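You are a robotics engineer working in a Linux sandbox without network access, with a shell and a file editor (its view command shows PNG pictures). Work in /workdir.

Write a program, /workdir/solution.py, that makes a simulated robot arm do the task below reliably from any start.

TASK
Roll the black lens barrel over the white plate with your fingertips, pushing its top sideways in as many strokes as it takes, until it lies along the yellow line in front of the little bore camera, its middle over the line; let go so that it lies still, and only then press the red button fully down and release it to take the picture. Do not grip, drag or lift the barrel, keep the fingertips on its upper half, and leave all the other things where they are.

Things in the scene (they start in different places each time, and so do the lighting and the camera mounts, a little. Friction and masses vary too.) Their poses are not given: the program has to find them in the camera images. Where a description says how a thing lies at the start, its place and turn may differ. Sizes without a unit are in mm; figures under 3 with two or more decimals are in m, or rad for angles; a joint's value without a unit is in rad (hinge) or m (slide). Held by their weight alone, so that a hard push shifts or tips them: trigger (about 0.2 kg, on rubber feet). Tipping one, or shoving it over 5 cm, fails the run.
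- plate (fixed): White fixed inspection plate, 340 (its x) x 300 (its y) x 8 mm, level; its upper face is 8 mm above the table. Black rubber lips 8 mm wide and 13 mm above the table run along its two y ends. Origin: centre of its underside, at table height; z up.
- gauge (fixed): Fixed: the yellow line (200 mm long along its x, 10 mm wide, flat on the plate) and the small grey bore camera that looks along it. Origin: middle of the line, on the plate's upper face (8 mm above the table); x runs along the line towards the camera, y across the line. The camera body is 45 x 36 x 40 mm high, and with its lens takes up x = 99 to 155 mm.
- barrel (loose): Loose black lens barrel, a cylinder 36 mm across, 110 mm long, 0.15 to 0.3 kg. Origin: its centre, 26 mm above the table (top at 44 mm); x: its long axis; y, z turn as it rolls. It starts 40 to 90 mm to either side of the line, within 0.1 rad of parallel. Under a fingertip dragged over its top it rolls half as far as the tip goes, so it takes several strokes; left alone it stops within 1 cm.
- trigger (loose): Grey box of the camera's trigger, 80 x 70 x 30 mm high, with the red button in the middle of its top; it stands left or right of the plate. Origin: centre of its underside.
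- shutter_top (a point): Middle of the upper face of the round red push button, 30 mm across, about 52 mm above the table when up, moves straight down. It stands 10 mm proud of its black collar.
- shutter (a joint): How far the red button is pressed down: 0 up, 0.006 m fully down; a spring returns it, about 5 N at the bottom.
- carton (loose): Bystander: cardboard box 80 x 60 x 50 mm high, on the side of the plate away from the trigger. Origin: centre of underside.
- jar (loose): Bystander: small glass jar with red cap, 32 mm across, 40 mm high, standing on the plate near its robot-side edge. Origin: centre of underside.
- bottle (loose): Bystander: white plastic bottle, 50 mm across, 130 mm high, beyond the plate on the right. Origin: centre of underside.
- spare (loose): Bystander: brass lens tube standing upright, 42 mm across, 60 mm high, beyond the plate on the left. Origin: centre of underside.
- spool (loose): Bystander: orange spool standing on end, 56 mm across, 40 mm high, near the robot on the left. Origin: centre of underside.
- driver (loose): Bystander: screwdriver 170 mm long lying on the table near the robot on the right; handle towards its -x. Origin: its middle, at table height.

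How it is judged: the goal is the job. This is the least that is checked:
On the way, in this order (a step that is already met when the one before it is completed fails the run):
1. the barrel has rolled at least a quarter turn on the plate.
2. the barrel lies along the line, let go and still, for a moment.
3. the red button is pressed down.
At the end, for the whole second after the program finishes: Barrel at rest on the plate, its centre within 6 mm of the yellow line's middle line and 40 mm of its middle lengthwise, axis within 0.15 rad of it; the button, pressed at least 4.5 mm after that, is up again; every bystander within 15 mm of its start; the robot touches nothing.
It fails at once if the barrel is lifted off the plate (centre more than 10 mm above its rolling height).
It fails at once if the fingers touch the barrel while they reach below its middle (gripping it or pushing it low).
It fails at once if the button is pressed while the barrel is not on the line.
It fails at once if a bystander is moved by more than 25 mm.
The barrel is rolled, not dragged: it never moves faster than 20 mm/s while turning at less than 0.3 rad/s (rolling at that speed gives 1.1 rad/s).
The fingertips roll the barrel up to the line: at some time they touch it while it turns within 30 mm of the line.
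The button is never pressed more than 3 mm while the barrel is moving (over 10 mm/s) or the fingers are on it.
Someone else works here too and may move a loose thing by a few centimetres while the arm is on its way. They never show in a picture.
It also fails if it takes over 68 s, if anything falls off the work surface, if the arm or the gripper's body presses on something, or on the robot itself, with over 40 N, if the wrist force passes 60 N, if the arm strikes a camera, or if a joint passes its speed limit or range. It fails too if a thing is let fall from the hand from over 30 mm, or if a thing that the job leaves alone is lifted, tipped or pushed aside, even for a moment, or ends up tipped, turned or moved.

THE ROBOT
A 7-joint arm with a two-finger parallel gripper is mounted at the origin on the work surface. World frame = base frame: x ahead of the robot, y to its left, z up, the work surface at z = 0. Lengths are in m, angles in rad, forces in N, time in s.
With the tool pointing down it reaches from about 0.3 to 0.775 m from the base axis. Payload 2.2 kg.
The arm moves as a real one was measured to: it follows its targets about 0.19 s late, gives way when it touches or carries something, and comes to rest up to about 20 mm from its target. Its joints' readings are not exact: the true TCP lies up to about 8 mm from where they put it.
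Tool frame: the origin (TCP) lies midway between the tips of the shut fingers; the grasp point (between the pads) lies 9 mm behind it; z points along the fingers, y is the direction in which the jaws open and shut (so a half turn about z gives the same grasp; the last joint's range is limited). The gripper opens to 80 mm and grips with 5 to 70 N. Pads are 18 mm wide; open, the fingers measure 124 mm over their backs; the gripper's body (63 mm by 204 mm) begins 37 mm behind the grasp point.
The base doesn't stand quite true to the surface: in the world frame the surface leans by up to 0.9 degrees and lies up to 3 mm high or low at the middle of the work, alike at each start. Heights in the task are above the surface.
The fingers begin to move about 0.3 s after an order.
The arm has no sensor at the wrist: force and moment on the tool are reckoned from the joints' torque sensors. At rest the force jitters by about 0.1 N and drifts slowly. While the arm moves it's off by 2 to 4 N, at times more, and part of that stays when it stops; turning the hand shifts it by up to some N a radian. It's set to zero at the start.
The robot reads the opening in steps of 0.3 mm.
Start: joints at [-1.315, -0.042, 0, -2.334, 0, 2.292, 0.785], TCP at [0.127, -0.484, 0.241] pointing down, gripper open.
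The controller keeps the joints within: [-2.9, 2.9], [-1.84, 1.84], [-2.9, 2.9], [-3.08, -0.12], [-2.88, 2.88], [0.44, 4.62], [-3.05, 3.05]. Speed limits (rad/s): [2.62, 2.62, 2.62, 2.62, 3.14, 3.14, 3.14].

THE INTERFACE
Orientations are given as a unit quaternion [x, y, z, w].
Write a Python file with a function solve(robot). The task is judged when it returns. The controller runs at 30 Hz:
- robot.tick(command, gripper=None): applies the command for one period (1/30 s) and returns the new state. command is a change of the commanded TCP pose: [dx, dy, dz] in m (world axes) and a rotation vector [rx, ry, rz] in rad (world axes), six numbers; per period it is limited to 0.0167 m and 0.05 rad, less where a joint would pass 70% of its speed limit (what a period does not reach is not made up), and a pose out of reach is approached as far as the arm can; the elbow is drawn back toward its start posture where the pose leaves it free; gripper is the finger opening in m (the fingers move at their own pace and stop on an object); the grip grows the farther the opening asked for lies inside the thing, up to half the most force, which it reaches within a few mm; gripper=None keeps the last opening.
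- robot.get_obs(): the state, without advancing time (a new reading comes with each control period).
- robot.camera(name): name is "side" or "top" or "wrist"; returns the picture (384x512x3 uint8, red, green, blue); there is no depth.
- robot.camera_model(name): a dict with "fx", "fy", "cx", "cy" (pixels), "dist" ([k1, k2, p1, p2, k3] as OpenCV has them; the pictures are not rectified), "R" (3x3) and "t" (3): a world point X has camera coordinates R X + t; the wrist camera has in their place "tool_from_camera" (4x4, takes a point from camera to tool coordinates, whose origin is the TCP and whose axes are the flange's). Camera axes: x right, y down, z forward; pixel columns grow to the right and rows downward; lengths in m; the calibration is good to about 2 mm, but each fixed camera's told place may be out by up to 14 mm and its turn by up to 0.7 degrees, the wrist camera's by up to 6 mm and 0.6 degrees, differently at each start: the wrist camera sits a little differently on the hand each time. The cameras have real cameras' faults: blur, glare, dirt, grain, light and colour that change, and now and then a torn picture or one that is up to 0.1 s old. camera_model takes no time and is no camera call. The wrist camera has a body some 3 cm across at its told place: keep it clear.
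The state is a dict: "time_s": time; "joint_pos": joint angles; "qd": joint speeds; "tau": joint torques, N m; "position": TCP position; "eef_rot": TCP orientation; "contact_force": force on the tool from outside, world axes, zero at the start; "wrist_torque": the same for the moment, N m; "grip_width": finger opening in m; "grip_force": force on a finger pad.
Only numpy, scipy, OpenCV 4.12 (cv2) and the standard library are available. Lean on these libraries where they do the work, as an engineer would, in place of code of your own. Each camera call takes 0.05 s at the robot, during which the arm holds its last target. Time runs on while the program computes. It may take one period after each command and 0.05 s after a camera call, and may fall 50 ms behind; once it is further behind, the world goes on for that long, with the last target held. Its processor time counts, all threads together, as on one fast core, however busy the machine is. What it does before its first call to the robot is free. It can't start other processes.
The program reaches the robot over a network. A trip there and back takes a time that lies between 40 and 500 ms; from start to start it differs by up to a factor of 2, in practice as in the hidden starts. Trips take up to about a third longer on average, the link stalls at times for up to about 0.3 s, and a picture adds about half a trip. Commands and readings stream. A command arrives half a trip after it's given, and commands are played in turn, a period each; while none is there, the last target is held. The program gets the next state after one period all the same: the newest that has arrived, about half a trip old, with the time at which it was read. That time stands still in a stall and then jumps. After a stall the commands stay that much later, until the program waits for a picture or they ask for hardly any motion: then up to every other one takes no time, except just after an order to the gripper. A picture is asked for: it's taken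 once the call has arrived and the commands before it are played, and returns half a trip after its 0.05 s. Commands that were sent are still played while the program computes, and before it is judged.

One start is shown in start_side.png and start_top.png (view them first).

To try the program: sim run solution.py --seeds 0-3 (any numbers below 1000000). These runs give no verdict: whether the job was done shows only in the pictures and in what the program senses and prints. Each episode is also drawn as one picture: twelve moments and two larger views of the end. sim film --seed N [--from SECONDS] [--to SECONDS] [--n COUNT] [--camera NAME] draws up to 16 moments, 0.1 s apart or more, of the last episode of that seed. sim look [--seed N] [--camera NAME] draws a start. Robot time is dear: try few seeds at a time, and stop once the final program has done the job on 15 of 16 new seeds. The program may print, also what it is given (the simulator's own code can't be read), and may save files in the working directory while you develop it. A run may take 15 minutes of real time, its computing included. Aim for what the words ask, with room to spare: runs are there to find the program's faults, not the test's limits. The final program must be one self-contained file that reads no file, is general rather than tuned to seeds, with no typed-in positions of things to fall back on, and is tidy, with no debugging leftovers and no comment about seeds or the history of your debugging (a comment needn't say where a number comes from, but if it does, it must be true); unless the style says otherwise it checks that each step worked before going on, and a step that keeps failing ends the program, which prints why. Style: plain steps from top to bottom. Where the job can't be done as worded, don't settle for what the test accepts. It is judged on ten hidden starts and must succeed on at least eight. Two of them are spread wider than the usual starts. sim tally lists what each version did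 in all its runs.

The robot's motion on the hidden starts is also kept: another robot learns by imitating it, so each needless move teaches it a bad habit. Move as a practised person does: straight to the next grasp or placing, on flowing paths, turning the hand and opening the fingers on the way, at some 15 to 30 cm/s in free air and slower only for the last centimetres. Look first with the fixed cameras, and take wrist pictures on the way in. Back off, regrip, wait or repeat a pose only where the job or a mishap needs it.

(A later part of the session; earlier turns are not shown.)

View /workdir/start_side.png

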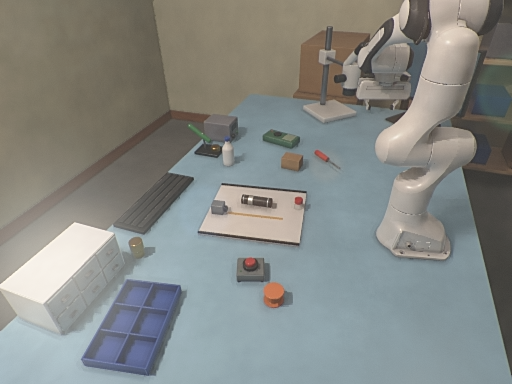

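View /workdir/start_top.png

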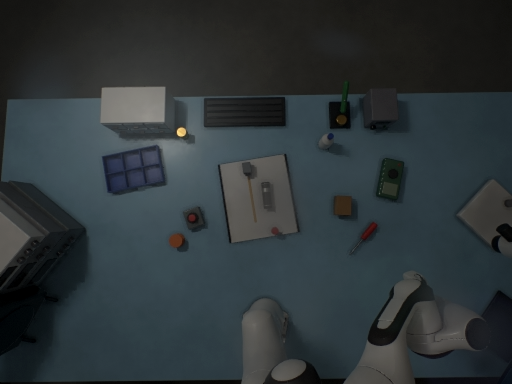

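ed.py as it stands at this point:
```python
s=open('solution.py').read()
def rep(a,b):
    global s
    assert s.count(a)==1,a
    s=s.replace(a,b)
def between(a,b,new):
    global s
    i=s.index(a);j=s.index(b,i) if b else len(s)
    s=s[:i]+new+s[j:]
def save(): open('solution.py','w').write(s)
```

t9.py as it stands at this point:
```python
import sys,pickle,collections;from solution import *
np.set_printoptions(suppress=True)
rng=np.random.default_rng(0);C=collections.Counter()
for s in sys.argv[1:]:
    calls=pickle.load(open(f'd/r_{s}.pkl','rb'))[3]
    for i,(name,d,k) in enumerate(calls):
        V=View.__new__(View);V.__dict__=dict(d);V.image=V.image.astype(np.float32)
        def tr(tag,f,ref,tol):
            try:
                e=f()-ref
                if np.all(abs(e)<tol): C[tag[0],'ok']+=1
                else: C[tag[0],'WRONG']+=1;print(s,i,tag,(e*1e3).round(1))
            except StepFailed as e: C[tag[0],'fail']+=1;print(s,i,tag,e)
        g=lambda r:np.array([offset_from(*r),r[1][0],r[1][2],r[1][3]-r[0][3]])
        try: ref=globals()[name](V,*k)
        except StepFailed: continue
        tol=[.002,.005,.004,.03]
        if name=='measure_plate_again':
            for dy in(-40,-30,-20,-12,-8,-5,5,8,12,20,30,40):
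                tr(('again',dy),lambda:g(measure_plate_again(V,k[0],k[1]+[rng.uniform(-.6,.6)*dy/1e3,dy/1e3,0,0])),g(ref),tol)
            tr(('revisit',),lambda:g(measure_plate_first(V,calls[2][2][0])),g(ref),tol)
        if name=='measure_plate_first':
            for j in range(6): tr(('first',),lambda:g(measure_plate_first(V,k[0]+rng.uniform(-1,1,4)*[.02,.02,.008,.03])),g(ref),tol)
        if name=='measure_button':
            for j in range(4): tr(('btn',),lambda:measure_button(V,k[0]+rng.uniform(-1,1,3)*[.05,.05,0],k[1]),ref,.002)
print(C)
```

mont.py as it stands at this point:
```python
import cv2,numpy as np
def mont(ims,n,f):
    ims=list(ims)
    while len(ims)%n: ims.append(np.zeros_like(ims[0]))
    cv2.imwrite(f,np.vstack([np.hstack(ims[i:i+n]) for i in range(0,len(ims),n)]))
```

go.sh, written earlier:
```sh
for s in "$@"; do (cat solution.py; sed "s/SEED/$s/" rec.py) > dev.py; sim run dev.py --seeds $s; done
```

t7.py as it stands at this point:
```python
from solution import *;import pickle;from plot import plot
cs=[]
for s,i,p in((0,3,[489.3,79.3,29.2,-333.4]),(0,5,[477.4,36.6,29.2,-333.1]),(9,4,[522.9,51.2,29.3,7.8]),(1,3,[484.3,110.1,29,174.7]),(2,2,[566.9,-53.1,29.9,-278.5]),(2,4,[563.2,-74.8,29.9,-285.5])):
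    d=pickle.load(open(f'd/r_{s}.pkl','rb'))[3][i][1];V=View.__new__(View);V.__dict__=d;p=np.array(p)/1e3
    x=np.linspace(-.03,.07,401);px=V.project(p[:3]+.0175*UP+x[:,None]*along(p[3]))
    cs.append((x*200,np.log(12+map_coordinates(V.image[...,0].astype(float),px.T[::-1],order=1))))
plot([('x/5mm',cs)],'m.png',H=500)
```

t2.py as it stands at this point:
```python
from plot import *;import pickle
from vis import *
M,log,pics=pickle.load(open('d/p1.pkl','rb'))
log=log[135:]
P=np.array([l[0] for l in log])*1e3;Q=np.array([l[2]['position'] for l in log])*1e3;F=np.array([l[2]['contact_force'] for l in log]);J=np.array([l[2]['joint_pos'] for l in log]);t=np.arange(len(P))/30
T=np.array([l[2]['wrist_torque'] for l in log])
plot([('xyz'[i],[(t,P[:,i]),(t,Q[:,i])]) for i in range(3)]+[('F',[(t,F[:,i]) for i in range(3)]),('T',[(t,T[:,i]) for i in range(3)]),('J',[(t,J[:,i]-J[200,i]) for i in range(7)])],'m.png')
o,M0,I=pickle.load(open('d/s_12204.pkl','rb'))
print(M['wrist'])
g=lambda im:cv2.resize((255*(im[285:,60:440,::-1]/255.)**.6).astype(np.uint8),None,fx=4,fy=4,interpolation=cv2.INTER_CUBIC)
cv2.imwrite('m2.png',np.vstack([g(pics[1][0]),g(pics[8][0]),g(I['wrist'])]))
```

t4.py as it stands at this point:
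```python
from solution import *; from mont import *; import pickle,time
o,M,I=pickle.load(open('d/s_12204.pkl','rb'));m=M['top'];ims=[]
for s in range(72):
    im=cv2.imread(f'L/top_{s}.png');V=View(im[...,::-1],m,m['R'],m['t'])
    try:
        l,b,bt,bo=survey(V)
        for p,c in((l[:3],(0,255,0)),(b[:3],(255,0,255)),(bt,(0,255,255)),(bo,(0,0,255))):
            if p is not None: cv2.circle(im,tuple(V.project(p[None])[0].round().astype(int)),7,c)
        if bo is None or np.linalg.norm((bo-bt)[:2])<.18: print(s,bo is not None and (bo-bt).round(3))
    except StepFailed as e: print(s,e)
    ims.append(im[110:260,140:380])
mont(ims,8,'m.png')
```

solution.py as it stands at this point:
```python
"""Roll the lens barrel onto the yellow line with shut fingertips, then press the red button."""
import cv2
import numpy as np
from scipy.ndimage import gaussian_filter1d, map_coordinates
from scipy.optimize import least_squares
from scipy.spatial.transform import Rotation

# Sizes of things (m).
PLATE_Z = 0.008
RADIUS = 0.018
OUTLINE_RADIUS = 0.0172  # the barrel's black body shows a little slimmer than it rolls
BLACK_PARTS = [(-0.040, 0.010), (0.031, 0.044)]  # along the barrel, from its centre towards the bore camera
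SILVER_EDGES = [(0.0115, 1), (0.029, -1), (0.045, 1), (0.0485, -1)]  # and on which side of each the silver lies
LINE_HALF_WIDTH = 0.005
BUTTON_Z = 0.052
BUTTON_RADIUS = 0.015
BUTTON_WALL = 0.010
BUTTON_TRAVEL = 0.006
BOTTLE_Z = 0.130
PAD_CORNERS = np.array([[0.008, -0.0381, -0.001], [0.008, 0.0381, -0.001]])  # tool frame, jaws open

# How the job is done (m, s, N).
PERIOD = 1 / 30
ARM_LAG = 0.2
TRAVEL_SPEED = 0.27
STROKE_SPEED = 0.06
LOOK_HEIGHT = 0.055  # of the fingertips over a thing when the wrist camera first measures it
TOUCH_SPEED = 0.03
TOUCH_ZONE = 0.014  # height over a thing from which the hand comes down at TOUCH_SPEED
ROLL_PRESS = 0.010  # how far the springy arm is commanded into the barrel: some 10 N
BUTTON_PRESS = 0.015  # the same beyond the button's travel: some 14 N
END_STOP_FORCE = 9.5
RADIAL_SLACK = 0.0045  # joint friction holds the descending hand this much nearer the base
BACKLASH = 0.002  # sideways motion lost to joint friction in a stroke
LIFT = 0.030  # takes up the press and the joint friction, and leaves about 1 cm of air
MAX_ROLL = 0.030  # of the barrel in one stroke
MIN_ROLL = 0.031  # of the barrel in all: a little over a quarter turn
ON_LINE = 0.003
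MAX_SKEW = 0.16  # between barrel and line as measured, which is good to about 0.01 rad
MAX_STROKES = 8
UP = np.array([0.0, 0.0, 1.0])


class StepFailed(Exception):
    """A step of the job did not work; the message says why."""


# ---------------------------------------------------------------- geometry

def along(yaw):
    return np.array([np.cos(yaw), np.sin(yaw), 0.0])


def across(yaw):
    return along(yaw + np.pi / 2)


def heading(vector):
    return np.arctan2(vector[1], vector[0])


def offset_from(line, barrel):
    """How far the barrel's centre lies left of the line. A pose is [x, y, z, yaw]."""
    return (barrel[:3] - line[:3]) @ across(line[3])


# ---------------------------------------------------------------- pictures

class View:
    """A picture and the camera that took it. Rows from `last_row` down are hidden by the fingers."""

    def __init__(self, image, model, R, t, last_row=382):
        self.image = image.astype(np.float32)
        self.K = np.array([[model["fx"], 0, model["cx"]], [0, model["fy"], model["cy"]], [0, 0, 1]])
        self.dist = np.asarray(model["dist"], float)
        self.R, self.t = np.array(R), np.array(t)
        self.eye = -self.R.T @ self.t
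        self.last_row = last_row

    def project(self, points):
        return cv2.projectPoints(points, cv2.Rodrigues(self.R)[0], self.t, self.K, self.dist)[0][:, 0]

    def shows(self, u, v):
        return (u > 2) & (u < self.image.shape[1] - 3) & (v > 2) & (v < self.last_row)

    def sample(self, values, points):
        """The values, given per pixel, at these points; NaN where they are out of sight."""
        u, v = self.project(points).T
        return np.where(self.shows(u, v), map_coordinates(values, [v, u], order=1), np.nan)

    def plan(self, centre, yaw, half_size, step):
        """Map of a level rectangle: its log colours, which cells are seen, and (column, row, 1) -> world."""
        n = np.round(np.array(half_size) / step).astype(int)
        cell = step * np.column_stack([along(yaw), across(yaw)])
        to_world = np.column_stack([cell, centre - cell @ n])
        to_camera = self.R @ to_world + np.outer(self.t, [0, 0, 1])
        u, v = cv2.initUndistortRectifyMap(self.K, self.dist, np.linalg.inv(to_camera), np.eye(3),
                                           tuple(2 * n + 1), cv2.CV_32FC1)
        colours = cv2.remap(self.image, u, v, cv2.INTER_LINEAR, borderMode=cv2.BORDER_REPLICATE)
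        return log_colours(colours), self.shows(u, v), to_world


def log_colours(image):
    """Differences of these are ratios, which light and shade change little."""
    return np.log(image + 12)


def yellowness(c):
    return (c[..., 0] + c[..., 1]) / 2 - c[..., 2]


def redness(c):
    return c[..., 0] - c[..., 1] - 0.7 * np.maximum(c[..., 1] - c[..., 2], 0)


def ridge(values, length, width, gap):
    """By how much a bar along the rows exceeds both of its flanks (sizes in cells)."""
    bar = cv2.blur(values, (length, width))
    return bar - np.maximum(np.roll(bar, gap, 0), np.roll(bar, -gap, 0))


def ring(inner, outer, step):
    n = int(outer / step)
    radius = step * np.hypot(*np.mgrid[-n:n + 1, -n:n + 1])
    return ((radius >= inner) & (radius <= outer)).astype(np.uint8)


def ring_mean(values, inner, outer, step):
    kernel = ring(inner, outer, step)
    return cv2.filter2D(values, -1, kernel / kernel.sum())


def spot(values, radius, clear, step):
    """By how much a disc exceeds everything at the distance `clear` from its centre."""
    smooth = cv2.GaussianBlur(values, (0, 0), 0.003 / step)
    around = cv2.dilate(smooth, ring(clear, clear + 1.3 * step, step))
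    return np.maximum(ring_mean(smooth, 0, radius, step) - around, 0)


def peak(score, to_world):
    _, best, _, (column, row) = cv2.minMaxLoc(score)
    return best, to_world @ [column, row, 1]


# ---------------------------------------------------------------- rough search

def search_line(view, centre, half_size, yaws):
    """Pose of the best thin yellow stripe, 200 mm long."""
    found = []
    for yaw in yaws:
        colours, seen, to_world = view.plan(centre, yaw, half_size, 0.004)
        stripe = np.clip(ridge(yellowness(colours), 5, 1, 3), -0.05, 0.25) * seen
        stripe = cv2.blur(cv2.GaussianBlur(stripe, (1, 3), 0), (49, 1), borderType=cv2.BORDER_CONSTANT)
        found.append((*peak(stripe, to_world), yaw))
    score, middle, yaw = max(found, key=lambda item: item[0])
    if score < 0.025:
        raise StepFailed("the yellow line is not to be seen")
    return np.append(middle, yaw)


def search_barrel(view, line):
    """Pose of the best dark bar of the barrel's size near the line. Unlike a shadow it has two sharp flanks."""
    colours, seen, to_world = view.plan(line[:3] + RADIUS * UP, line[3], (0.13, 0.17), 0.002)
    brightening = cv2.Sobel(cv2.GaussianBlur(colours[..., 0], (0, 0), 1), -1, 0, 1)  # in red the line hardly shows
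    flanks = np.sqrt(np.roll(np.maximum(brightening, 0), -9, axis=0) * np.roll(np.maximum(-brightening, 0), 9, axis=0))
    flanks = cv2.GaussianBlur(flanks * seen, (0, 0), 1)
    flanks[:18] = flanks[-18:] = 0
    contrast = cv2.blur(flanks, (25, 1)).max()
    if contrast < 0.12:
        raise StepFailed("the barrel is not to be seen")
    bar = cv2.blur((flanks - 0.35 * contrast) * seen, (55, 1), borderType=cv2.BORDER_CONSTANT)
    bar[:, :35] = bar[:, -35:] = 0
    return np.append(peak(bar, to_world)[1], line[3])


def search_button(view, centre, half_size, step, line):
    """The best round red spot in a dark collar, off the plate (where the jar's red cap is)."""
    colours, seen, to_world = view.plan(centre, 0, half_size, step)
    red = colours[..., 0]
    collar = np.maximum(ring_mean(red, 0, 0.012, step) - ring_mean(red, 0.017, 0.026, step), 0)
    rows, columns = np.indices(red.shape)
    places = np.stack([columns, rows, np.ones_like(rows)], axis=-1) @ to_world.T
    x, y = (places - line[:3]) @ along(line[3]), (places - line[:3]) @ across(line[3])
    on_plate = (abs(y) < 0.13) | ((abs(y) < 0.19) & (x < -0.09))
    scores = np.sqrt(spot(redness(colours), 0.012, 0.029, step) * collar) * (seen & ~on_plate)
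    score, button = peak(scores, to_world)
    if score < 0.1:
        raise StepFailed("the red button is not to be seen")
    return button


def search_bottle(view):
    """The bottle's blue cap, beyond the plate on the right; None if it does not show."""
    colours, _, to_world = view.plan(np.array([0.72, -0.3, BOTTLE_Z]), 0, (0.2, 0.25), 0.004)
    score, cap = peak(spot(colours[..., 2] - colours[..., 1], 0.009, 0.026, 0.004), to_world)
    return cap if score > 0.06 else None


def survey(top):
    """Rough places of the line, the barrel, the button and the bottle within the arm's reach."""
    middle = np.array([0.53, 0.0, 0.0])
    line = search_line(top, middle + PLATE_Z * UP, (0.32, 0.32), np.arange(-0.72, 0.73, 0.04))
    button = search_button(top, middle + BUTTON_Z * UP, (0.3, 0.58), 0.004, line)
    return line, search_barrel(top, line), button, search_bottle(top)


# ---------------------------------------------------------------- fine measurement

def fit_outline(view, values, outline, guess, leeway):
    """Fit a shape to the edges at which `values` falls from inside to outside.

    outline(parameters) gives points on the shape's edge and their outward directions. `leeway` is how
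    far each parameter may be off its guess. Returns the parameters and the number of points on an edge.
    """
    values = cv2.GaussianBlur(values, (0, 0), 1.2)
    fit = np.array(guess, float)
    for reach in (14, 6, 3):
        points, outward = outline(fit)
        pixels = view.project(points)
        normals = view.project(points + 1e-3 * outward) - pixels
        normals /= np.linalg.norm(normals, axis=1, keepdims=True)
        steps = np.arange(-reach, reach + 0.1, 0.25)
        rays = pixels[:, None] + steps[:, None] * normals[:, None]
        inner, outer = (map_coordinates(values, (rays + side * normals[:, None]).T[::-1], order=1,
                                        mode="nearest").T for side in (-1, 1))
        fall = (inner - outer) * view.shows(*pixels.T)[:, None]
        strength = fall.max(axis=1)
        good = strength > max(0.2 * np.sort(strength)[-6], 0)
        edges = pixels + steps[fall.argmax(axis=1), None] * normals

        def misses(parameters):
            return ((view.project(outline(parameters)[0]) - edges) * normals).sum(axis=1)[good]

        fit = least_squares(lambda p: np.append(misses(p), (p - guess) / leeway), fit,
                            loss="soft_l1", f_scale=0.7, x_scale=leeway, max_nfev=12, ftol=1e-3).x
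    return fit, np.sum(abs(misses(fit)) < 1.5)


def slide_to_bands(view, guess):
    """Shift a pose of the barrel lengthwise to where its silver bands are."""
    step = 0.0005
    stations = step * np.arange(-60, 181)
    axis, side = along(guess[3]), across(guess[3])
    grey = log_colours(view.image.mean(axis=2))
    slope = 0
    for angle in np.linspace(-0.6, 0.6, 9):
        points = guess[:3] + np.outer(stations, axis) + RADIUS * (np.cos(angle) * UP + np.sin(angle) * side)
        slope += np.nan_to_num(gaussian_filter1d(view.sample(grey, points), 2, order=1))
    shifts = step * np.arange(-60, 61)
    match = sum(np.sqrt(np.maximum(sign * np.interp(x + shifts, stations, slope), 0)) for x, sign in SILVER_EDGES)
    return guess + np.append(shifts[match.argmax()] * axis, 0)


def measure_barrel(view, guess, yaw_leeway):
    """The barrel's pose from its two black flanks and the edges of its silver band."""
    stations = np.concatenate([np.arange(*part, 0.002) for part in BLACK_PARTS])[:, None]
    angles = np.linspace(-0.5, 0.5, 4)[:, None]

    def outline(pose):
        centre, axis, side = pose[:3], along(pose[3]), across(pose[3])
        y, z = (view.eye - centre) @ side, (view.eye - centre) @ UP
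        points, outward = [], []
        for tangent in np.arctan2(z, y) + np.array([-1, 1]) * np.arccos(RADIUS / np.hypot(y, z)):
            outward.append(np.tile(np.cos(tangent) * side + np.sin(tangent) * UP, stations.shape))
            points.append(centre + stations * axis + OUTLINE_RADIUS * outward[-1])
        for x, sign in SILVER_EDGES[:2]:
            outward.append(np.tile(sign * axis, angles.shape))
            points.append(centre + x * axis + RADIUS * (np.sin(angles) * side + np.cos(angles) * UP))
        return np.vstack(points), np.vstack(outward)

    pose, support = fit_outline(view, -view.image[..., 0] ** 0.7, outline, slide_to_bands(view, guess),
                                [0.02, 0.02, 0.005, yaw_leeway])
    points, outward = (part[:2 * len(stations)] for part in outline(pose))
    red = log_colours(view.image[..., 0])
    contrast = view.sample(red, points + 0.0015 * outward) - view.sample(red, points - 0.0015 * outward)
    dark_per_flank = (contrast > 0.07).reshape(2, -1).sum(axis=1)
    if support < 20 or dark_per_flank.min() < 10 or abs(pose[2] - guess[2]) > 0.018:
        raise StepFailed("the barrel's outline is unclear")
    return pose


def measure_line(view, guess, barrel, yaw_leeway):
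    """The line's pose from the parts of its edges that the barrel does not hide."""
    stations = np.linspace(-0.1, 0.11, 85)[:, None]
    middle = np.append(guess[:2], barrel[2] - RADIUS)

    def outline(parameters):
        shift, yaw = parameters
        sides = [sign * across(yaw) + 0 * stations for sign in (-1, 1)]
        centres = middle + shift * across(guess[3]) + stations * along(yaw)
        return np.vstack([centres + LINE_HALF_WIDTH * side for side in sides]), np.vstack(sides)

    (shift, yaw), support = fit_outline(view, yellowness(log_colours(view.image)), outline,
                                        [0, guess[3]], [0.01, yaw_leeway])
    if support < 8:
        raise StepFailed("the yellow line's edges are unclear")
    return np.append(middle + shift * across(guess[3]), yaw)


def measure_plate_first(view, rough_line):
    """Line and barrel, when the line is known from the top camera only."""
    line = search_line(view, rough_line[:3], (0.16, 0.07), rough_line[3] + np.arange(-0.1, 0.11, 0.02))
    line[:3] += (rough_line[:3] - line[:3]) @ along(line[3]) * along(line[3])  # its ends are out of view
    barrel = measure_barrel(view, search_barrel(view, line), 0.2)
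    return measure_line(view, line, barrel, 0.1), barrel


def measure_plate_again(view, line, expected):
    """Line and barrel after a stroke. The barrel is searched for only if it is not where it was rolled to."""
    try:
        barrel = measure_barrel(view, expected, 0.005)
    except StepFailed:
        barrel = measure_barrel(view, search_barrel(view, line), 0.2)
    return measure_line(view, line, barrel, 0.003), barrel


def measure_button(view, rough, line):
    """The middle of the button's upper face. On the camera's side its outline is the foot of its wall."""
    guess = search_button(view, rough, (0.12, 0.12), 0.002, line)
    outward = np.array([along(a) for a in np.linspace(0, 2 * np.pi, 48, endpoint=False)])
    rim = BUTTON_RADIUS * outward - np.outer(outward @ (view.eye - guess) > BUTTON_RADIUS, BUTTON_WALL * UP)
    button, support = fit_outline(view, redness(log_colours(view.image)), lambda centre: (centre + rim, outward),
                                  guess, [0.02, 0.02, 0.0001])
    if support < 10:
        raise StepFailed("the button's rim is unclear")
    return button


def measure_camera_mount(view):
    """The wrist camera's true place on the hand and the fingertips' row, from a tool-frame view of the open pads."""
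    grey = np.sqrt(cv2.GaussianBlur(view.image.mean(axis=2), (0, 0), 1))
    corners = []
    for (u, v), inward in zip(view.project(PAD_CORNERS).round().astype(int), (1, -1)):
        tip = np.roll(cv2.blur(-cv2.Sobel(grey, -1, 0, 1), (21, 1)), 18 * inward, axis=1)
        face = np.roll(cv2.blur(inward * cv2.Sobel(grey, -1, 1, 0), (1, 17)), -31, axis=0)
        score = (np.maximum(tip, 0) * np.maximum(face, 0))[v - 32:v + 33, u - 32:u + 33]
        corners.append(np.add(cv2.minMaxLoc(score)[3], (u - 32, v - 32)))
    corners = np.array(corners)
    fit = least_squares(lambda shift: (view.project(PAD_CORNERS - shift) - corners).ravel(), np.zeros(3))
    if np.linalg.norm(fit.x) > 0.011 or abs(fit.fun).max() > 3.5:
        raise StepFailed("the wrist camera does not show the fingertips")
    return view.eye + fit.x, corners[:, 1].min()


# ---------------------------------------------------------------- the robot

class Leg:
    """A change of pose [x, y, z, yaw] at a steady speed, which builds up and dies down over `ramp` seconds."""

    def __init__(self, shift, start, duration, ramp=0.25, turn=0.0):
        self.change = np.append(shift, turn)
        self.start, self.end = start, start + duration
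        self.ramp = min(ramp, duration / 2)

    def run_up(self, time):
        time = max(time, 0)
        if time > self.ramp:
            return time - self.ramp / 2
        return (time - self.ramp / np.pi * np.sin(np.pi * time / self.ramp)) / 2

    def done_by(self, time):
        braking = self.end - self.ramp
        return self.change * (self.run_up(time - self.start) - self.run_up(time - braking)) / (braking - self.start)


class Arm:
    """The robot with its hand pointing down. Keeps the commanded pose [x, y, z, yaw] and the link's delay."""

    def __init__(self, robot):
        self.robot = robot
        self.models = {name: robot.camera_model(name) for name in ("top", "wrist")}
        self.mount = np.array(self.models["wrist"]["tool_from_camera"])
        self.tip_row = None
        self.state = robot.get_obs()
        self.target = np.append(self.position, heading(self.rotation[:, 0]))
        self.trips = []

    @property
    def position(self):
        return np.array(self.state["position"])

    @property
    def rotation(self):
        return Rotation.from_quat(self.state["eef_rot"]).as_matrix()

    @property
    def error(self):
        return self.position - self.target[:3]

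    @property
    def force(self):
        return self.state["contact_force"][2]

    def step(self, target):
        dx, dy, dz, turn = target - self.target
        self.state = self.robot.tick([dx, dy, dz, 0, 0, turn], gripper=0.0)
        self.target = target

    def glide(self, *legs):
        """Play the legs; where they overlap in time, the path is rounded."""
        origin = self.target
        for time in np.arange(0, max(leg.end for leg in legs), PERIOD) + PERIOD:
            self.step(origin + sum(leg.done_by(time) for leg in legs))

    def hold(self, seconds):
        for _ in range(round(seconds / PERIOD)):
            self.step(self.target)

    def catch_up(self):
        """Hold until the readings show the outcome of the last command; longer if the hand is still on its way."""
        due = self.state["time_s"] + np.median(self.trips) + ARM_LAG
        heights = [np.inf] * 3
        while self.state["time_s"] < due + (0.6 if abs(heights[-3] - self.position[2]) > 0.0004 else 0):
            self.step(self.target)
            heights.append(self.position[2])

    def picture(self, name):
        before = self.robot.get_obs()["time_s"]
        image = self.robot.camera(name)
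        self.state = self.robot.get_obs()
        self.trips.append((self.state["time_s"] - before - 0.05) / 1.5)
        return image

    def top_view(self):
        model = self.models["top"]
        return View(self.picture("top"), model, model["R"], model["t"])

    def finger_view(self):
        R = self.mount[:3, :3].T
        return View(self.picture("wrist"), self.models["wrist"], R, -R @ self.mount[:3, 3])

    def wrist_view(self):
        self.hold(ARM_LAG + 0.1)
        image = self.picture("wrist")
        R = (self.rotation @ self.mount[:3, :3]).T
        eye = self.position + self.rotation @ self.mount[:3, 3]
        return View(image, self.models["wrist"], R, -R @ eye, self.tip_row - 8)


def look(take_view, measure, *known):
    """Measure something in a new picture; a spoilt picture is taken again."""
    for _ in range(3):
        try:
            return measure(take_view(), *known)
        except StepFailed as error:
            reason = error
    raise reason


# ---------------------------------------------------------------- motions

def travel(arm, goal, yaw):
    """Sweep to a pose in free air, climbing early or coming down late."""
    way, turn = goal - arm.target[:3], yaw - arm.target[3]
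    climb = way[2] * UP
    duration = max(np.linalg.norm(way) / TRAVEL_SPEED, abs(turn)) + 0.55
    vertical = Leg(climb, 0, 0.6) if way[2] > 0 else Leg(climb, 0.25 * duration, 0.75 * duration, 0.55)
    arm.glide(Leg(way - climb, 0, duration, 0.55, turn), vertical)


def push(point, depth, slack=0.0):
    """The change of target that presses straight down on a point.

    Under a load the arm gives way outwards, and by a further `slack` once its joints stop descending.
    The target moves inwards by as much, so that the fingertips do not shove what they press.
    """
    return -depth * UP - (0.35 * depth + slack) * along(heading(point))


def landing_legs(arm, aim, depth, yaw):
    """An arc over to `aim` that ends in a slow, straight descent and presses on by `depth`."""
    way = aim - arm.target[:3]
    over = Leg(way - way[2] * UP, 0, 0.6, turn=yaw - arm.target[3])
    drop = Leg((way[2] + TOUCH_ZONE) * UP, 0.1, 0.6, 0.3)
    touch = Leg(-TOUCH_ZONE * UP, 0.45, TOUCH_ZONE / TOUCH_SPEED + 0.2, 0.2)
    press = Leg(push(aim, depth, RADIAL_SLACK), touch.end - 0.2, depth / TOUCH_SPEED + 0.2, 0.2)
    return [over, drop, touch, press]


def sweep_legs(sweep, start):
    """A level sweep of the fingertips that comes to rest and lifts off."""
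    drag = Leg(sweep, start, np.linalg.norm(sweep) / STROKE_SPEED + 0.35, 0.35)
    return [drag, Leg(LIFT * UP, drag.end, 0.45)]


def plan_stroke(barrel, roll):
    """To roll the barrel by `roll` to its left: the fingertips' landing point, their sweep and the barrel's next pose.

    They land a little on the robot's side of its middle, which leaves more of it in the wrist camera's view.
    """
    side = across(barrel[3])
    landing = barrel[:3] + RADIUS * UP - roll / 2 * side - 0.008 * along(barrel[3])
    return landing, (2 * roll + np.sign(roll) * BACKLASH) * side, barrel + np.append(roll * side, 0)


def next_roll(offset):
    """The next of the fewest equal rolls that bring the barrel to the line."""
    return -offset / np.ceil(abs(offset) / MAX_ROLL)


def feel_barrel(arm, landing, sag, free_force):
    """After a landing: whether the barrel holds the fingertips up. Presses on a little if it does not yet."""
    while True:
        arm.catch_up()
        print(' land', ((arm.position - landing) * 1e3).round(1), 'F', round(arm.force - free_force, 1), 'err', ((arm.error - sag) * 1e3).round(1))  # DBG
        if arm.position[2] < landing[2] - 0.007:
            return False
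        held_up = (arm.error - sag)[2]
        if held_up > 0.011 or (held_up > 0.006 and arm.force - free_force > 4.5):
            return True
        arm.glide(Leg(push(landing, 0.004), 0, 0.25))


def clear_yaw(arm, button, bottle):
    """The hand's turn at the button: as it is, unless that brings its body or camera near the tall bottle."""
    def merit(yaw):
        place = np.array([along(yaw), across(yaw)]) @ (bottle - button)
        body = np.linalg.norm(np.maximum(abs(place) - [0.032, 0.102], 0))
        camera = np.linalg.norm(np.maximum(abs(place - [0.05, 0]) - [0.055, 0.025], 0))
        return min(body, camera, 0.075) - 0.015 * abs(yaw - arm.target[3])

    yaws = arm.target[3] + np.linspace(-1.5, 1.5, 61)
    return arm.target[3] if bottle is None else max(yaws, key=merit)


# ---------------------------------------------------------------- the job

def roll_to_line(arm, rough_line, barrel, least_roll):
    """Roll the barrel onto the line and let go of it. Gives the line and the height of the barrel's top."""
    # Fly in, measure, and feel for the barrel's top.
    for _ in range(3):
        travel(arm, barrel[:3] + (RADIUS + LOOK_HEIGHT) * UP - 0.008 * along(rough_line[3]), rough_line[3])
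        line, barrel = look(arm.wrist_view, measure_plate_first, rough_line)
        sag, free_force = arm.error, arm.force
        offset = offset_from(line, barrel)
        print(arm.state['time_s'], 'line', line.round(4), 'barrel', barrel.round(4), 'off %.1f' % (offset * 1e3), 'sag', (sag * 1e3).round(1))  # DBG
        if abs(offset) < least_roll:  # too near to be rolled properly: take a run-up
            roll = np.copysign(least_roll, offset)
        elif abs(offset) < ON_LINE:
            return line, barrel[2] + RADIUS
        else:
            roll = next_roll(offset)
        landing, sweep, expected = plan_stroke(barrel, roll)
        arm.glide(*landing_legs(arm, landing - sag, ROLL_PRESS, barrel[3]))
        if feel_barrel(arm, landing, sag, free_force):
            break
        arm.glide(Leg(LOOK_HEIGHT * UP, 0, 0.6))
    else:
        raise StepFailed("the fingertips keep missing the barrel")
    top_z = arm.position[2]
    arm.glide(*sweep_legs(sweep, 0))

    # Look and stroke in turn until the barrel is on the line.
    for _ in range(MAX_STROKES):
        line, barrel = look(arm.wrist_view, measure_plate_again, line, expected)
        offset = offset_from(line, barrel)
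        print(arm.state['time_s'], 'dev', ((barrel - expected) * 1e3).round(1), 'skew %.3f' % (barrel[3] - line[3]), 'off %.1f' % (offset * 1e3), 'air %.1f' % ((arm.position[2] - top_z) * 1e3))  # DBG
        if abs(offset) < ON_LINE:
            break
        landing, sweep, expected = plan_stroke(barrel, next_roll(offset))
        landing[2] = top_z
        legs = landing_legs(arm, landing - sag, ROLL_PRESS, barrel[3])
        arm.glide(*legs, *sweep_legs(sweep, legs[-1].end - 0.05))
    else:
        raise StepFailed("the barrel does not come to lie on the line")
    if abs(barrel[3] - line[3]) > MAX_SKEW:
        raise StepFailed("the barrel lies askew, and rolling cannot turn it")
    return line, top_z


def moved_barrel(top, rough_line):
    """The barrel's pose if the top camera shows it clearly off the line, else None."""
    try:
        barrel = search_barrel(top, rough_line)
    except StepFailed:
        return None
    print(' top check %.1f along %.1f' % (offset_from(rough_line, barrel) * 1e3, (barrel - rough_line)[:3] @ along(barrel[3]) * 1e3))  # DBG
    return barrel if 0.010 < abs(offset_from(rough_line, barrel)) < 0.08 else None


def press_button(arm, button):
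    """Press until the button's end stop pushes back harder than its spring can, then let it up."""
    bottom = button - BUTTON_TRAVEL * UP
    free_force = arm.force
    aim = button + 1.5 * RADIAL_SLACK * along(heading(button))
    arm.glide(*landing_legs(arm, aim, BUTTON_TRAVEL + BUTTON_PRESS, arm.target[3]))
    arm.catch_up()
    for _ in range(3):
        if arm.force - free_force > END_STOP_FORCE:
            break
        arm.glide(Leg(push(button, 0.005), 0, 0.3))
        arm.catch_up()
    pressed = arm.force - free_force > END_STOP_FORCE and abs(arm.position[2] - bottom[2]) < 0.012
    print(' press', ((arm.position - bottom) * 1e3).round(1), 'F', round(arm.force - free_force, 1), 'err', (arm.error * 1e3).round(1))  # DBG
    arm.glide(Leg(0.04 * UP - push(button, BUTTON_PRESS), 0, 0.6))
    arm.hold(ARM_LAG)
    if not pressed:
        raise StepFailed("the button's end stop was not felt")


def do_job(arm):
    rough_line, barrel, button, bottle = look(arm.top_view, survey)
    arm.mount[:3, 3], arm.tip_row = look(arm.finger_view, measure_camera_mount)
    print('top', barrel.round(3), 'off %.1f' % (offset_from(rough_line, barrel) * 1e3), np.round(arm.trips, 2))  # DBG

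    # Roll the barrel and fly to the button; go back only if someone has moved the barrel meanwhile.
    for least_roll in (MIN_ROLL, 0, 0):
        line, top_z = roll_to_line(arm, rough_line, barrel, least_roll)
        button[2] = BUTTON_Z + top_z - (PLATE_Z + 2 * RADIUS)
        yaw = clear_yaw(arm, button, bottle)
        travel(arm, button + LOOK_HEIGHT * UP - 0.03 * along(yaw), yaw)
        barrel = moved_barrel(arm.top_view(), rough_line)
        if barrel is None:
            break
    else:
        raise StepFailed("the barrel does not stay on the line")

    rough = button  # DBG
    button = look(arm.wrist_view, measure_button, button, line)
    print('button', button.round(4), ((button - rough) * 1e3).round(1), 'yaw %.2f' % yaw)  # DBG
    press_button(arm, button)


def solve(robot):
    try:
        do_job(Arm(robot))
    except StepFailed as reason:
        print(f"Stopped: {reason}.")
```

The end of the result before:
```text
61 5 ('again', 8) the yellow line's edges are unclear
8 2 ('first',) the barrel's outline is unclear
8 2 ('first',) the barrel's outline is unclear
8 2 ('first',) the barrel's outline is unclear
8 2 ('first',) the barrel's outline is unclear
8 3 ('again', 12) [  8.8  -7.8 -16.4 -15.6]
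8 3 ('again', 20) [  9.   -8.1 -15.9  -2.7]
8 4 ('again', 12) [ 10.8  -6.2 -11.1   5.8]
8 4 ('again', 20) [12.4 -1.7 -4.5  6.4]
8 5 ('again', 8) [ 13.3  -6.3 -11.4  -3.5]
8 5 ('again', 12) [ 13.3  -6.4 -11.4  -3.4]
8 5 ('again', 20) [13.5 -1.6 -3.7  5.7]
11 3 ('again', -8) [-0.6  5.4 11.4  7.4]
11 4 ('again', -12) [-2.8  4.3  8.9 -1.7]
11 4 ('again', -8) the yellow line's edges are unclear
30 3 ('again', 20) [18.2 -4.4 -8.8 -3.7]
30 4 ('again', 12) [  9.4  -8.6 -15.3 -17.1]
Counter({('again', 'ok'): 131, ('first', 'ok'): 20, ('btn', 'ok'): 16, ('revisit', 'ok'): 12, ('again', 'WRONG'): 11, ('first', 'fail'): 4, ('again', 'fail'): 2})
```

```bash
cd /workdir; cat > e6.py <<'E'
from ed import *
between("def slide_to_bands","def measure_barrel",'''def search_bands(view, guess, reach):
    """The pose within `reach` sideways of a guess at which a close view shows silver bands between two flanks."""
    step, shifts = 0.001, 60
    half_size = (0.115, reach)

    def slope(angle, dx, dy):
        """Brightness gradient on one lengthwise strip of the barrel; a row for each sideways shift."""
        strip = OUTLINE_RADIUS * (np.cos(angle) * UP + np.sin(angle) * across(guess[3]))
        colours, seen, _ = view.plan(guess[:3] + strip, guess[3], half_size, step)
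        return cv2.Sobel(cv2.GaussianBlur(colours[..., 0], (0, 0), 1), -1, dx, dy) * seen

    def at(values, x):
        """The values at station x of the barrel; a column for each lengthwise shift."""
        column = round((half_size[0] + x) / step)
        return values[:, column - shifts:column + shifts + 1]

    steps = sum(np.cbrt(slope(angle, 1, 0)) for angle in np.arcsin(np.linspace(-0.8, 0.8, 9)))
    bands = sum(sign * at(steps, x) for x, sign in SILVER_EDGES)
    flanks = [at(cv2.blur(sign * slope(sign * np.pi / 2, 0, 1), (55, 1)), 0.02) for sign in (-1, 1)]
    score = np.maximum(bands, 0) ** 3 * np.sqrt(np.maximum(flanks, 0).prod(axis=0))
    column, row = cv2.minMaxLoc(score)[3]
    shift = (column - shifts) * step * along(guess[3]) + (row * step - reach) * across(guess[3])
    return guess + np.append(shift, 0)


''')
rep("outline, slide_to_bands(view, guess),\n                                [0.02, 0.02, 0.005, yaw_leeway])","outline, guess, [0.02, 0.02, 0.005, yaw_leeway])")
rep("""    barrel = measure_barrel(view, search_barrel(view, line), 0.2)
    return measure_line(view, line, barrel, 0.1)""","""    barrel = measure_barrel(view, search_bands(view, line + np.append(RADIUS * UP, 0), 0.135), 0.2)
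    return measure_line(view, line, barrel, 0.1)""")
between('    """Line and barrel after a stroke',"    return measure_line(view, line, barrel, 0.003)",'''    """Line and barrel after a stroke that should have brought the barrel to `expected`."""
    barrel = measure_barrel(view, search_bands(view, expected, 0.06), 0.01)
''')
rep("  # in red the line hardly shows","")
rep("two sharp flanks.","two dark-to-light flanks.") 
rep('''Pose of the best dark bar of the barrel's size near the line. Unlike a shadow it has two dark-to-light flanks.''',"Pose of the best dark bar of the barrel's size near the line; judged in red, where the line hardly shows.")
save()
E
python3 e6.py; python3 t9.py 61 8 11 30; python3 rep.py 2 0 9 1 8
```

```text
Counter({('again', 'ok'): 144, ('first', 'ok'): 24, ('btn', 'ok'): 16, ('revisit', 'ok'): 12})
  n 64  n 114  2 measure_plate_first [ 562.1 -121.9   10.8 -235.3  567.2  -53.2   28.8 -282.8] 0.16
  n 35  n 95  2 measure_plate_again [ 562.8 -119.8   13.4 -227.2  563.6  -74.9   31.4 -281.4] 0.09
  n 35  n 96  2 measure_plate_again [ 562.8 -120.1   13.3 -227.8  564.2  -75.3   31.3 -282.7] 0.10
  n 36  n 97  2 measure_plate_again [ 562.8 -120.    13.1 -227.5  563.9  -75.1   31.1 -278.7] 0.10
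  n 68  n 136  0 measure_plate_first [ 476.9   36.4    9.2 -259.8  495.2   99.1   27.2 -331.4] 0.13
  n 44  n 100  0 measure_plate_again [ 476.9   36.3   12.1 -254.8  490.    79.    30.1 -330.1] 0.11
  n 43  n 87  0 measure_plate_again [ 476.9   36.3   10.4 -251.2  483.8   60.1   28.4 -333. ] 0.08
  n 41  n 41  0 measure_plate_again [ 477.    36.7   11.6 -251.8  478.2   36.1   29.6 -333.1] 0.09
  n 41  0 measure_button [431.4 323.2  55. ] 0.03
  n 67  n 133  9 measure_plate_first [544.4  75.3   9.4  95.4 523.5  -2.4  27.4   8.5] 0.10
  n 309 measure_plate_again FAILED the barrel's outline is unclear
  n 32  n 100  9 measure_plate_again [544.3  76.7  12.1  87.4 524.3  51.5  30.1  17.1] 0.07
  n 35  n 42  9 measure_plate_again [544.3  76.5  12.3  83.3 522.1  74.6  30.3   7.1] 0.07
  n 20  9 measure_button [423.  262.9  55.2] 0.03
  n 68  n 135  1 measure_plate_first [487.2  60.1  10.6 150.7 477.8 134.1  28.6 166.6] 0.09
  n 55  n 108  1 measure_plate_again [487.1  60.9  11.8 157.2 484.7 109.9  29.8 167.7] 0.08
  n 37  n 106  1 measure_plate_again [487.2  60.6  11.6 159.8 489.6  85.6  29.6 168.7] 0.07
  n 31  n 37  1 measure_plate_again [486.9  62.4   7.  158.6 567.6  73.8  25.  166.2] 0.07
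  n 161 measure_plate_again FAILED the barrel's outline is unclear
  n 26  n 36  1 measure_plate_again [487.   61.4  12.5 160.8 568.8  74.1  30.5 146.9] 0.08
  n 161 measure_plate_again FAILED the barrel's outline is unclear
  n 271 measure_plate_again FAILED the barrel's outline is unclear
  n 44  1 measure_button [ 419.9 -413.7   55. ] 0.03
  n 68  n 132  8 measure_plate_first [549.9   1.5  11.8  90.5 542.5 -62.1  29.8  42.6] 0.09
  n 38  n 101  8 measure_plate_again [549.7   4.5  12.7  88.9 542.2 -37.3  30.7  45.8] 0.07
  n 41  n 69  8 measure_plate_again [549.6   5.1  12.7  83.9 544.  -17.2  30.7  48.4] 0.07
  n 40  n 39  8 measure_plate_again [549.6   4.8  13.2  85.5 545.8   3.7  31.2  49.6] 0.06
  n 37  8 measure_button [532.5 323.1  54.9] 0.02
```

```bash
cd /workdir; cat > e7.py <<'E'
from ed import *
rep("dark_per_flank.min() < 10","dark_per_flank.min() < 6")
rep("    return measure_line(view, line, barrel, 0.003), barrel\n","""    try:
        seen_line = measure_line(view, line, barrel, 0.003)
    except StepFailed:  # the barrel hides most of the line, which is fixed: the last measurement holds
        return line, barrel
    return (seen_line if abs(offset_from(line, seen_line)) < 0.006 else line), barrel
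""")
save()
E
python3 e7.py
cat > t10.py <<'E'
import sys,pickle,collections;from solution import *
np.set_printoptions(suppress=True)
rng=np.random.default_rng(0);C=collections.Counter();Y,X=np.mgrid[:384,:512]
def spoil(im):
    b=lambda s:np.exp(-((X-rng.uniform(170,340))**2+(Y-rng.uniform(50,300))**2)/2/s**2)[...,None]
    im=cv2.GaussianBlur(im.astype(np.float32),(0,0),rng.uniform(.3,1.4))*rng.uniform(.5,1.3)
    a=b(18)*.6;im=im*(1-a)+a*im.mean()*.7
    return np.clip(im+b(60)*rng.uniform(0,120)*np.array([1,1,.9])+rng.normal(0,rng.uniform(1,6),im.shape),0,255).astype(np.float32)
for s in sys.argv[1:]:
    for i,(name,d,k) in enumerate(pickle.load(open(f'd/r_{s}.pkl','rb'))[3][2:]):
        V=View.__new__(View);V.__dict__=dict(d);V.image=V.image.astype(np.float32)
        g=(lambda r:r) if 'button' in name else lambda r:np.array([offset_from(*r),r[1][0]/3,r[1][2]/2.5,(r[1][3]-r[0][3])/15])
        ref=g(globals()[name](V,*k))
        for j in range(12):
            V.image=spoil(d['image'])
            try:
                e=g(globals()[name](V,*k))-ref;ok=abs(e).max()<.002;C[name,bool(ok)]+=1
                if not ok: print(s,i,(e*1e3).round(1))
            except StepFailed as e: C[name,'fail']+=1;print(s,i,e)
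print(C)
E
python3 t10.py 61 8 11 30
for s in $(seq 72 170); do p=$(sim look --seed $s --camera top | awk '{print $2}'); cp $p L/top_$s.png; done
cat > t11.py <<'E'
import solution as S;from solution import *; from mont import *; import pickle
o,M,I=pickle.load(open('d/s_12204.pkl','rb'));m=M['top'];R=[];op=S.peak;L=[]
def pk(sc,W):
    b,p=op(sc,W);s2=sc.copy();cv2.circle(s2,cv2.minMaxLoc(sc)[3],30,0,-1);L.append((b,s2.max()/b));return b,p
S.peak=pk
for s in range(171):
    im=cv2.imread(f'L/top_{s}.png');V=View(im[...,::-1],m,m['R'],m['t'])
    try: l,b,bt,bo=survey(V)
    except StepFailed as e: print(s,e);R.append((9,s,[],im[90:290,110:410]));continue
    for p,c in((l[:3],(0,255,0)),(b[:3],(255,0,255)),(bt,(0,255,255)),(bo,(0,0,255))):
        if p is not None: cv2.circle(im,tuple(V.project(p[None])[0].round().astype(int)),9,c)
    R.append((max(L[-3][1],L[-2][1],L[-1][1]),s,np.round(L[-3:],2).tolist()+[round(offset_from(l,b),3)],im[90:290,110:410]))
R.sort(key=lambda r:-r[0])
for r in R[:12]: print(r[1:3])
print(sorted((abs(float(r[2][3])),r[1]) for r in R if r[2])[::17], min(r[2][0][0] for r in R if r[2]))
mont([cv2.resize(r[3],None,fx=1.5,fy=1.5) for r in R[:12]],4,'m.png')
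E
python3 t11.py
```

View /workdir/m.png

```text
61 3 [-2.1 -0.1 -0.2  1.8]
8 3 [-2.4 -0.1 -0.1  2. ]
8 3 [-2.2 -0.1 -0.1  1.6]
Counter({('measure_plate_again', True): 141, ('measure_plate_first', True): 48, ('measure_button', True): 48, ('measure_plate_again', False): 3})
(82, [[0.68, 0.08], [0.42, 0.02], [0.14, 0.95], np.float64(0.082)])
(114, [[0.97, 0.17], [0.54, 0.24], [0.5, 0.85], np.float64(-0.076)])
(106, [[0.99, 0.15], [0.67, 0.0], [0.42, 0.79], np.float64(-0.066)])
(39, [[0.52, 0.22], [0.17, 0.3], [0.09, 0.73], np.float64(-0.066)])
(47, [[0.95, 0.17], [0.56, 0.26], [0.45, 0.7], np.float64(0.068)])
(166, [[1.05, 0.11], [0.39, 0.04], [0.43, 0.68], np.float64(-0.062)])
(133, [[1.03, 0.17], [0.81, 0.19], [0.46, 0.67], np.float64(0.056)])
(66, [[1.12, 0.09], [0.88, 0.15], [0.47, 0.65], np.float64(-0.066)])
(67, [[1.04, 0.18], [0.55, 0.22], [0.45, 0.62], np.float64(0.056)])
(6, [[0.92, 0.12], [0.79, 0.0], [0.39, 0.62], np.float64(-0.076)])
(121, [[1.04, 0.12], [0.76, 0.19], [0.41, 0.6], np.float64(0.082)])
(88, [[0.83, 0.2], [0.55, 0.28], [0.09, 0.59], np.float64(0.068)])
[(0.042, 119), (0.05, 94), (0.056, 163), (0.06, 145), (0.062, 151), (0.064, 167), (0.068, 0), (0.07, 113), (0.074, 23), (0.076, 142), (0.084, 164)] 0.28
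```

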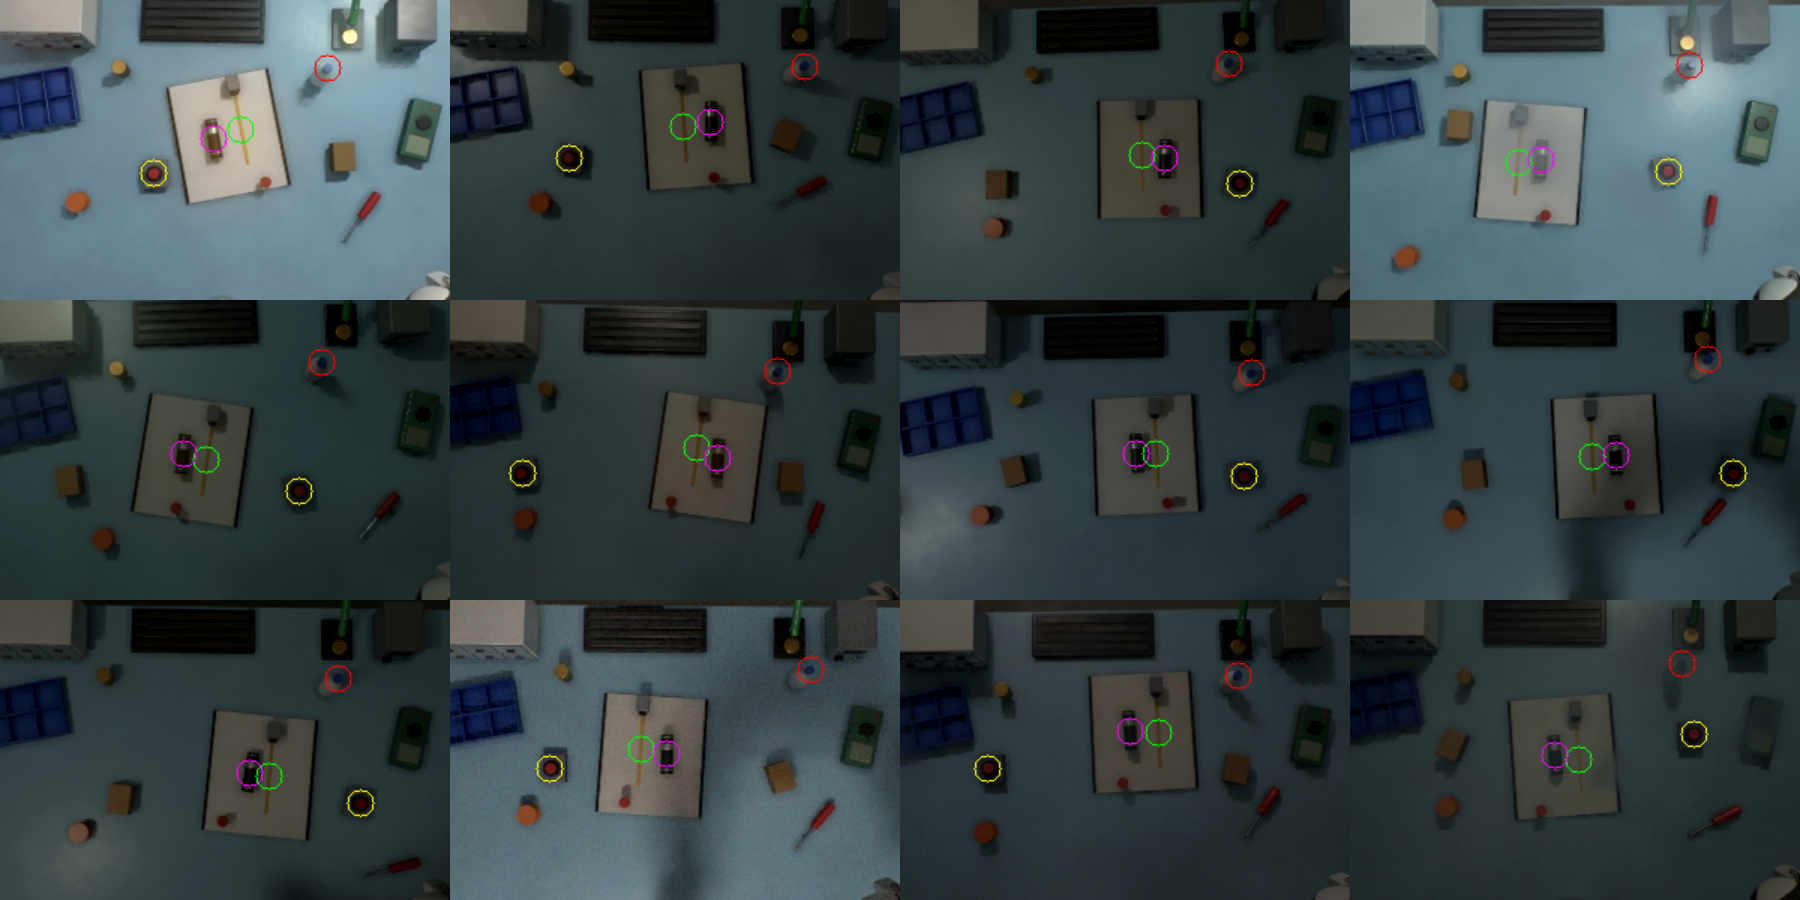

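```bash
cd /workdir; cat > e8.py <<'E'
from ed import *
rep("""    try:
        seen_line = measure_line(view, line, barrel, 0.003)
    except StepFailed:  # the barrel hides most of the line, which is fixed: the last measurement holds
""","""    mostly_hidden = abs(offset_from(line, barrel)) < RADIUS
    try:
        seen_line = measure_line(view, line, barrel, 0.0003 if mostly_hidden else 0.003)
    except StepFailed:  # the line is fixed, so the last measurement holds
""")
save()
E
python3 e8.py; python3 - <<'E'
from solution import *;import pickle
o,M,I=pickle.load(open('d/s_12204.pkl','rb'));m=M['top'];A=[]
for s in range(171):
    l,b,bt,bo=survey(View(cv2.imread(f'L/top_{s}.png')[...,::-1],m,m['R'],m['t']))
    d=bo-b[:3];A.append(((b-l)[:3]@along(l[3]),np.hypot(*bt[:2]),np.hypot(max(abs(d@along(l[3]))-.032,0),max(abs(d@across(l[3]))-.12-max(offset_from(l,b),0),0))))
print(np.percentile(A,[0,5,50,95,100],axis=0).round(3))
E
(cat solution.py; sed "s/SEED/15/" rec.py; cat <<'E'
_mp=measure_plate_first;_mb=moved_barrel;N=[0,0]
def measure_plate_first(v,l):
    a,b=_mp(v,l);N[0]+=1
    if N[0]==1: b[:3]+=np.sign(offset_from(a,b))*.03*across(b[3])
    return a,b
def moved_barrel(t,l):
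    N[1]+=1
    return l+[0,.02,.018,0] if N[1]==1 else _mb(t,l)
E
) > mishap.py; sim run mishap.py --seeds 15; bash go.sh 39 82 164
```

```text
[[-0.022  0.435  0.084]
 [-0.016  0.489  0.122]
 [-0.002  0.582  0.227]
 [ 0.012  0.689  0.323]
 [ 0.016  0.738  0.407]]
seed 15: ran (25.61 s, 0.18 s of it while the program computed)
  peaks (forces smoothed over 0.04 s; joint_speed as a share of its limit): {'wrist_N': 16.1, 'joint_speed': 0.25}
  printed:
    top [ 0.459  0.072  0.026 -0.2  ] off -48.0 [0.07 0.1 ]
    3.8833 line [ 0.4739  0.1076  0.0105 -0.2369] barrel [ 0.4592  0.0314  0.0285 -0.1848] off -77.5 sag [-5.1 -2.3  0.3]
     land [-3.3  1.6 -9.1] F 0.6 err [4.7 2.  0.9]
    7.725 line [ 0.4738  0.1074  0.0118 -0.2338] barrel [ 0.466   0.0607  0.0298 -0.1834] off -47.2 sag [ 2.  -0.7 -6.6]
     land [-9.9 -1.  -0.7] F 4.5 err [-2.  -0.1  9.3]
    11.9333 dev [-2.7  2.  -0.4 -2.4] skew 0.053 off -23.1 air 22.1
    15.525 dev [-2.1 -1.6 -0.2 -0.7] skew 0.052 off -1.6 air 21.2
    19.0667 line [ 0.4736  0.1072  0.0102 -0.2332] barrel [ 0.4696  0.1071  0.0282 -0.189 ] off -1.0 sag [ 1.7 -1.5 -0.9]
     top check -2.0 along -12.0
    button [0.4161 0.3252 0.0543] [ 6.1 -6.8  0. ] yaw -0.20
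     press [-1.5  1.8  1.3] F 17.0 err [ 2.5  5.  16.3]
seed 15 drawn, picture: /workdir/pics/film_13_15.png
1 run
seed 39: ran (22.91 s, 0.05 s of it while the program computed)
  peaks (forces smoothed over 0.04 s; joint_speed as a share of its limit): {'wrist_N': 15.73, 'joint_speed': 0.25}
  printed:
    top [ 0.485  0.084  0.026 -0.08 ] off -68.0 [0.09 0.11]
    4.075 line [ 0.478   0.1525  0.0091 -0.1135] barrel [ 0.4896  0.0818  0.0271 -0.096 ] off -69.0 sag [-4.8 -2.1 -0.3]
     land [0.5 1.  1.7] F 13.5 err [ 8.4  2.2 11.7]
    8.0833 dev [ 0.4  2.8  2.8 -2.9] skew 0.019 off -43.8 air 12.0
    11.775 dev [-2.4 -0.  -1.   3. ] skew 0.027 off -22.3 air 13.7
    15.3167 dev [-1.3 -0.8  3.2  3.9] skew 0.031 off -0.9 air 13.1
     top check -0.0 along 6.0
    button [ 0.448  -0.2776  0.0548] [-2.  -1.6  0.1] yaw -0.10
     press [ 0.  -1.6  0.9] F 18.0 err [ 4.3 -4.3 15.9]
seed 39 drawn, picture: /workdir/pics/film_14_39.png
1 run
seed 82: ran (23.01 s)
  peaks (forces smoothed over 0.04 s; joint_speed as a share of its limit): {'wrist_N': 16.42, 'joint_speed': 0.23}
  printed:
    top [0.509 0.034 0.026 0.2  ] off 82.0 [0.1  0.13]
    4.0167 line [ 0.5405 -0.0528  0.0072  0.1581] barrel [0.5288 0.0313 0.0252 0.1506] off 84.8 sag [-4.8 -1.2 -0.4]
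     land [ 1.4 -2.5  3.7] F 8.3 err [ 9.4 -1.8 13.7]
    8.2417 dev [-1.1  1.7  2.6 -7.4] skew -0.021 off 54.6 air 9.6
    12.1 dev [-3.9 -0.8  1.8  0.5] skew -0.024 off 27.0 air 13.7
    15.7667 dev [-7.4 -0.6 -5.3 -7.3] skew -0.031 off -0.1 air 13.8
     top check 0.0 along -26.0
    button [0.4259 0.1967 0.055 ] [19.9  0.7  0.1] yaw 0.14
     press [0.4 0.8 0.4] F 17.6 err [ 5.1  3.  15.4]
seed 82 drawn, picture: /workdir/pics/film_15_82.png
1 run
seed 164: ran (24.32 s, 0.05 s of it while the program computed)
  peaks (forces smoothed over 0.04 s; joint_speed as a share of its limit): {'wrist_N': 14.96, 'joint_speed': 0.26}
  printed:
    top [ 0.487  0.12   0.026 -0.16 ] off 84.0 [0.09 0.17]
    4.3417 line [ 0.4726  0.0452  0.0126 -0.1935] barrel [ 0.4934  0.1267  0.0306 -0.1211] off 84.0 sag [-4.3 -2.3 -0.7]
     land [-1.5  2.  -1.5] F 7.6 err [6.2 4.2 8.5]
    8.775 dev [ 4.  -1.8  9.5  3.9] skew 0.074 off 51.9 air 15.8
    12.6667 dev [ 0.4  0.8 -1.7 15.3] skew 0.086 off 29.2 air 14.1
    17.1083 dev [  3.7  -0.9   3.6 -11.7] skew 0.074 off 1.6 air 13.8
     top check 4.0 along 6.0
    button [0.5812 0.2987 0.0551] [15.2  2.7 -0. ] yaw -0.10
     press [-0.1  0.6  2.3] F 10.5 err [ 4.4  3.  17.3]
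seed 164 drawn, picture: /workdir/pics/film_16_164.png
1 run
```

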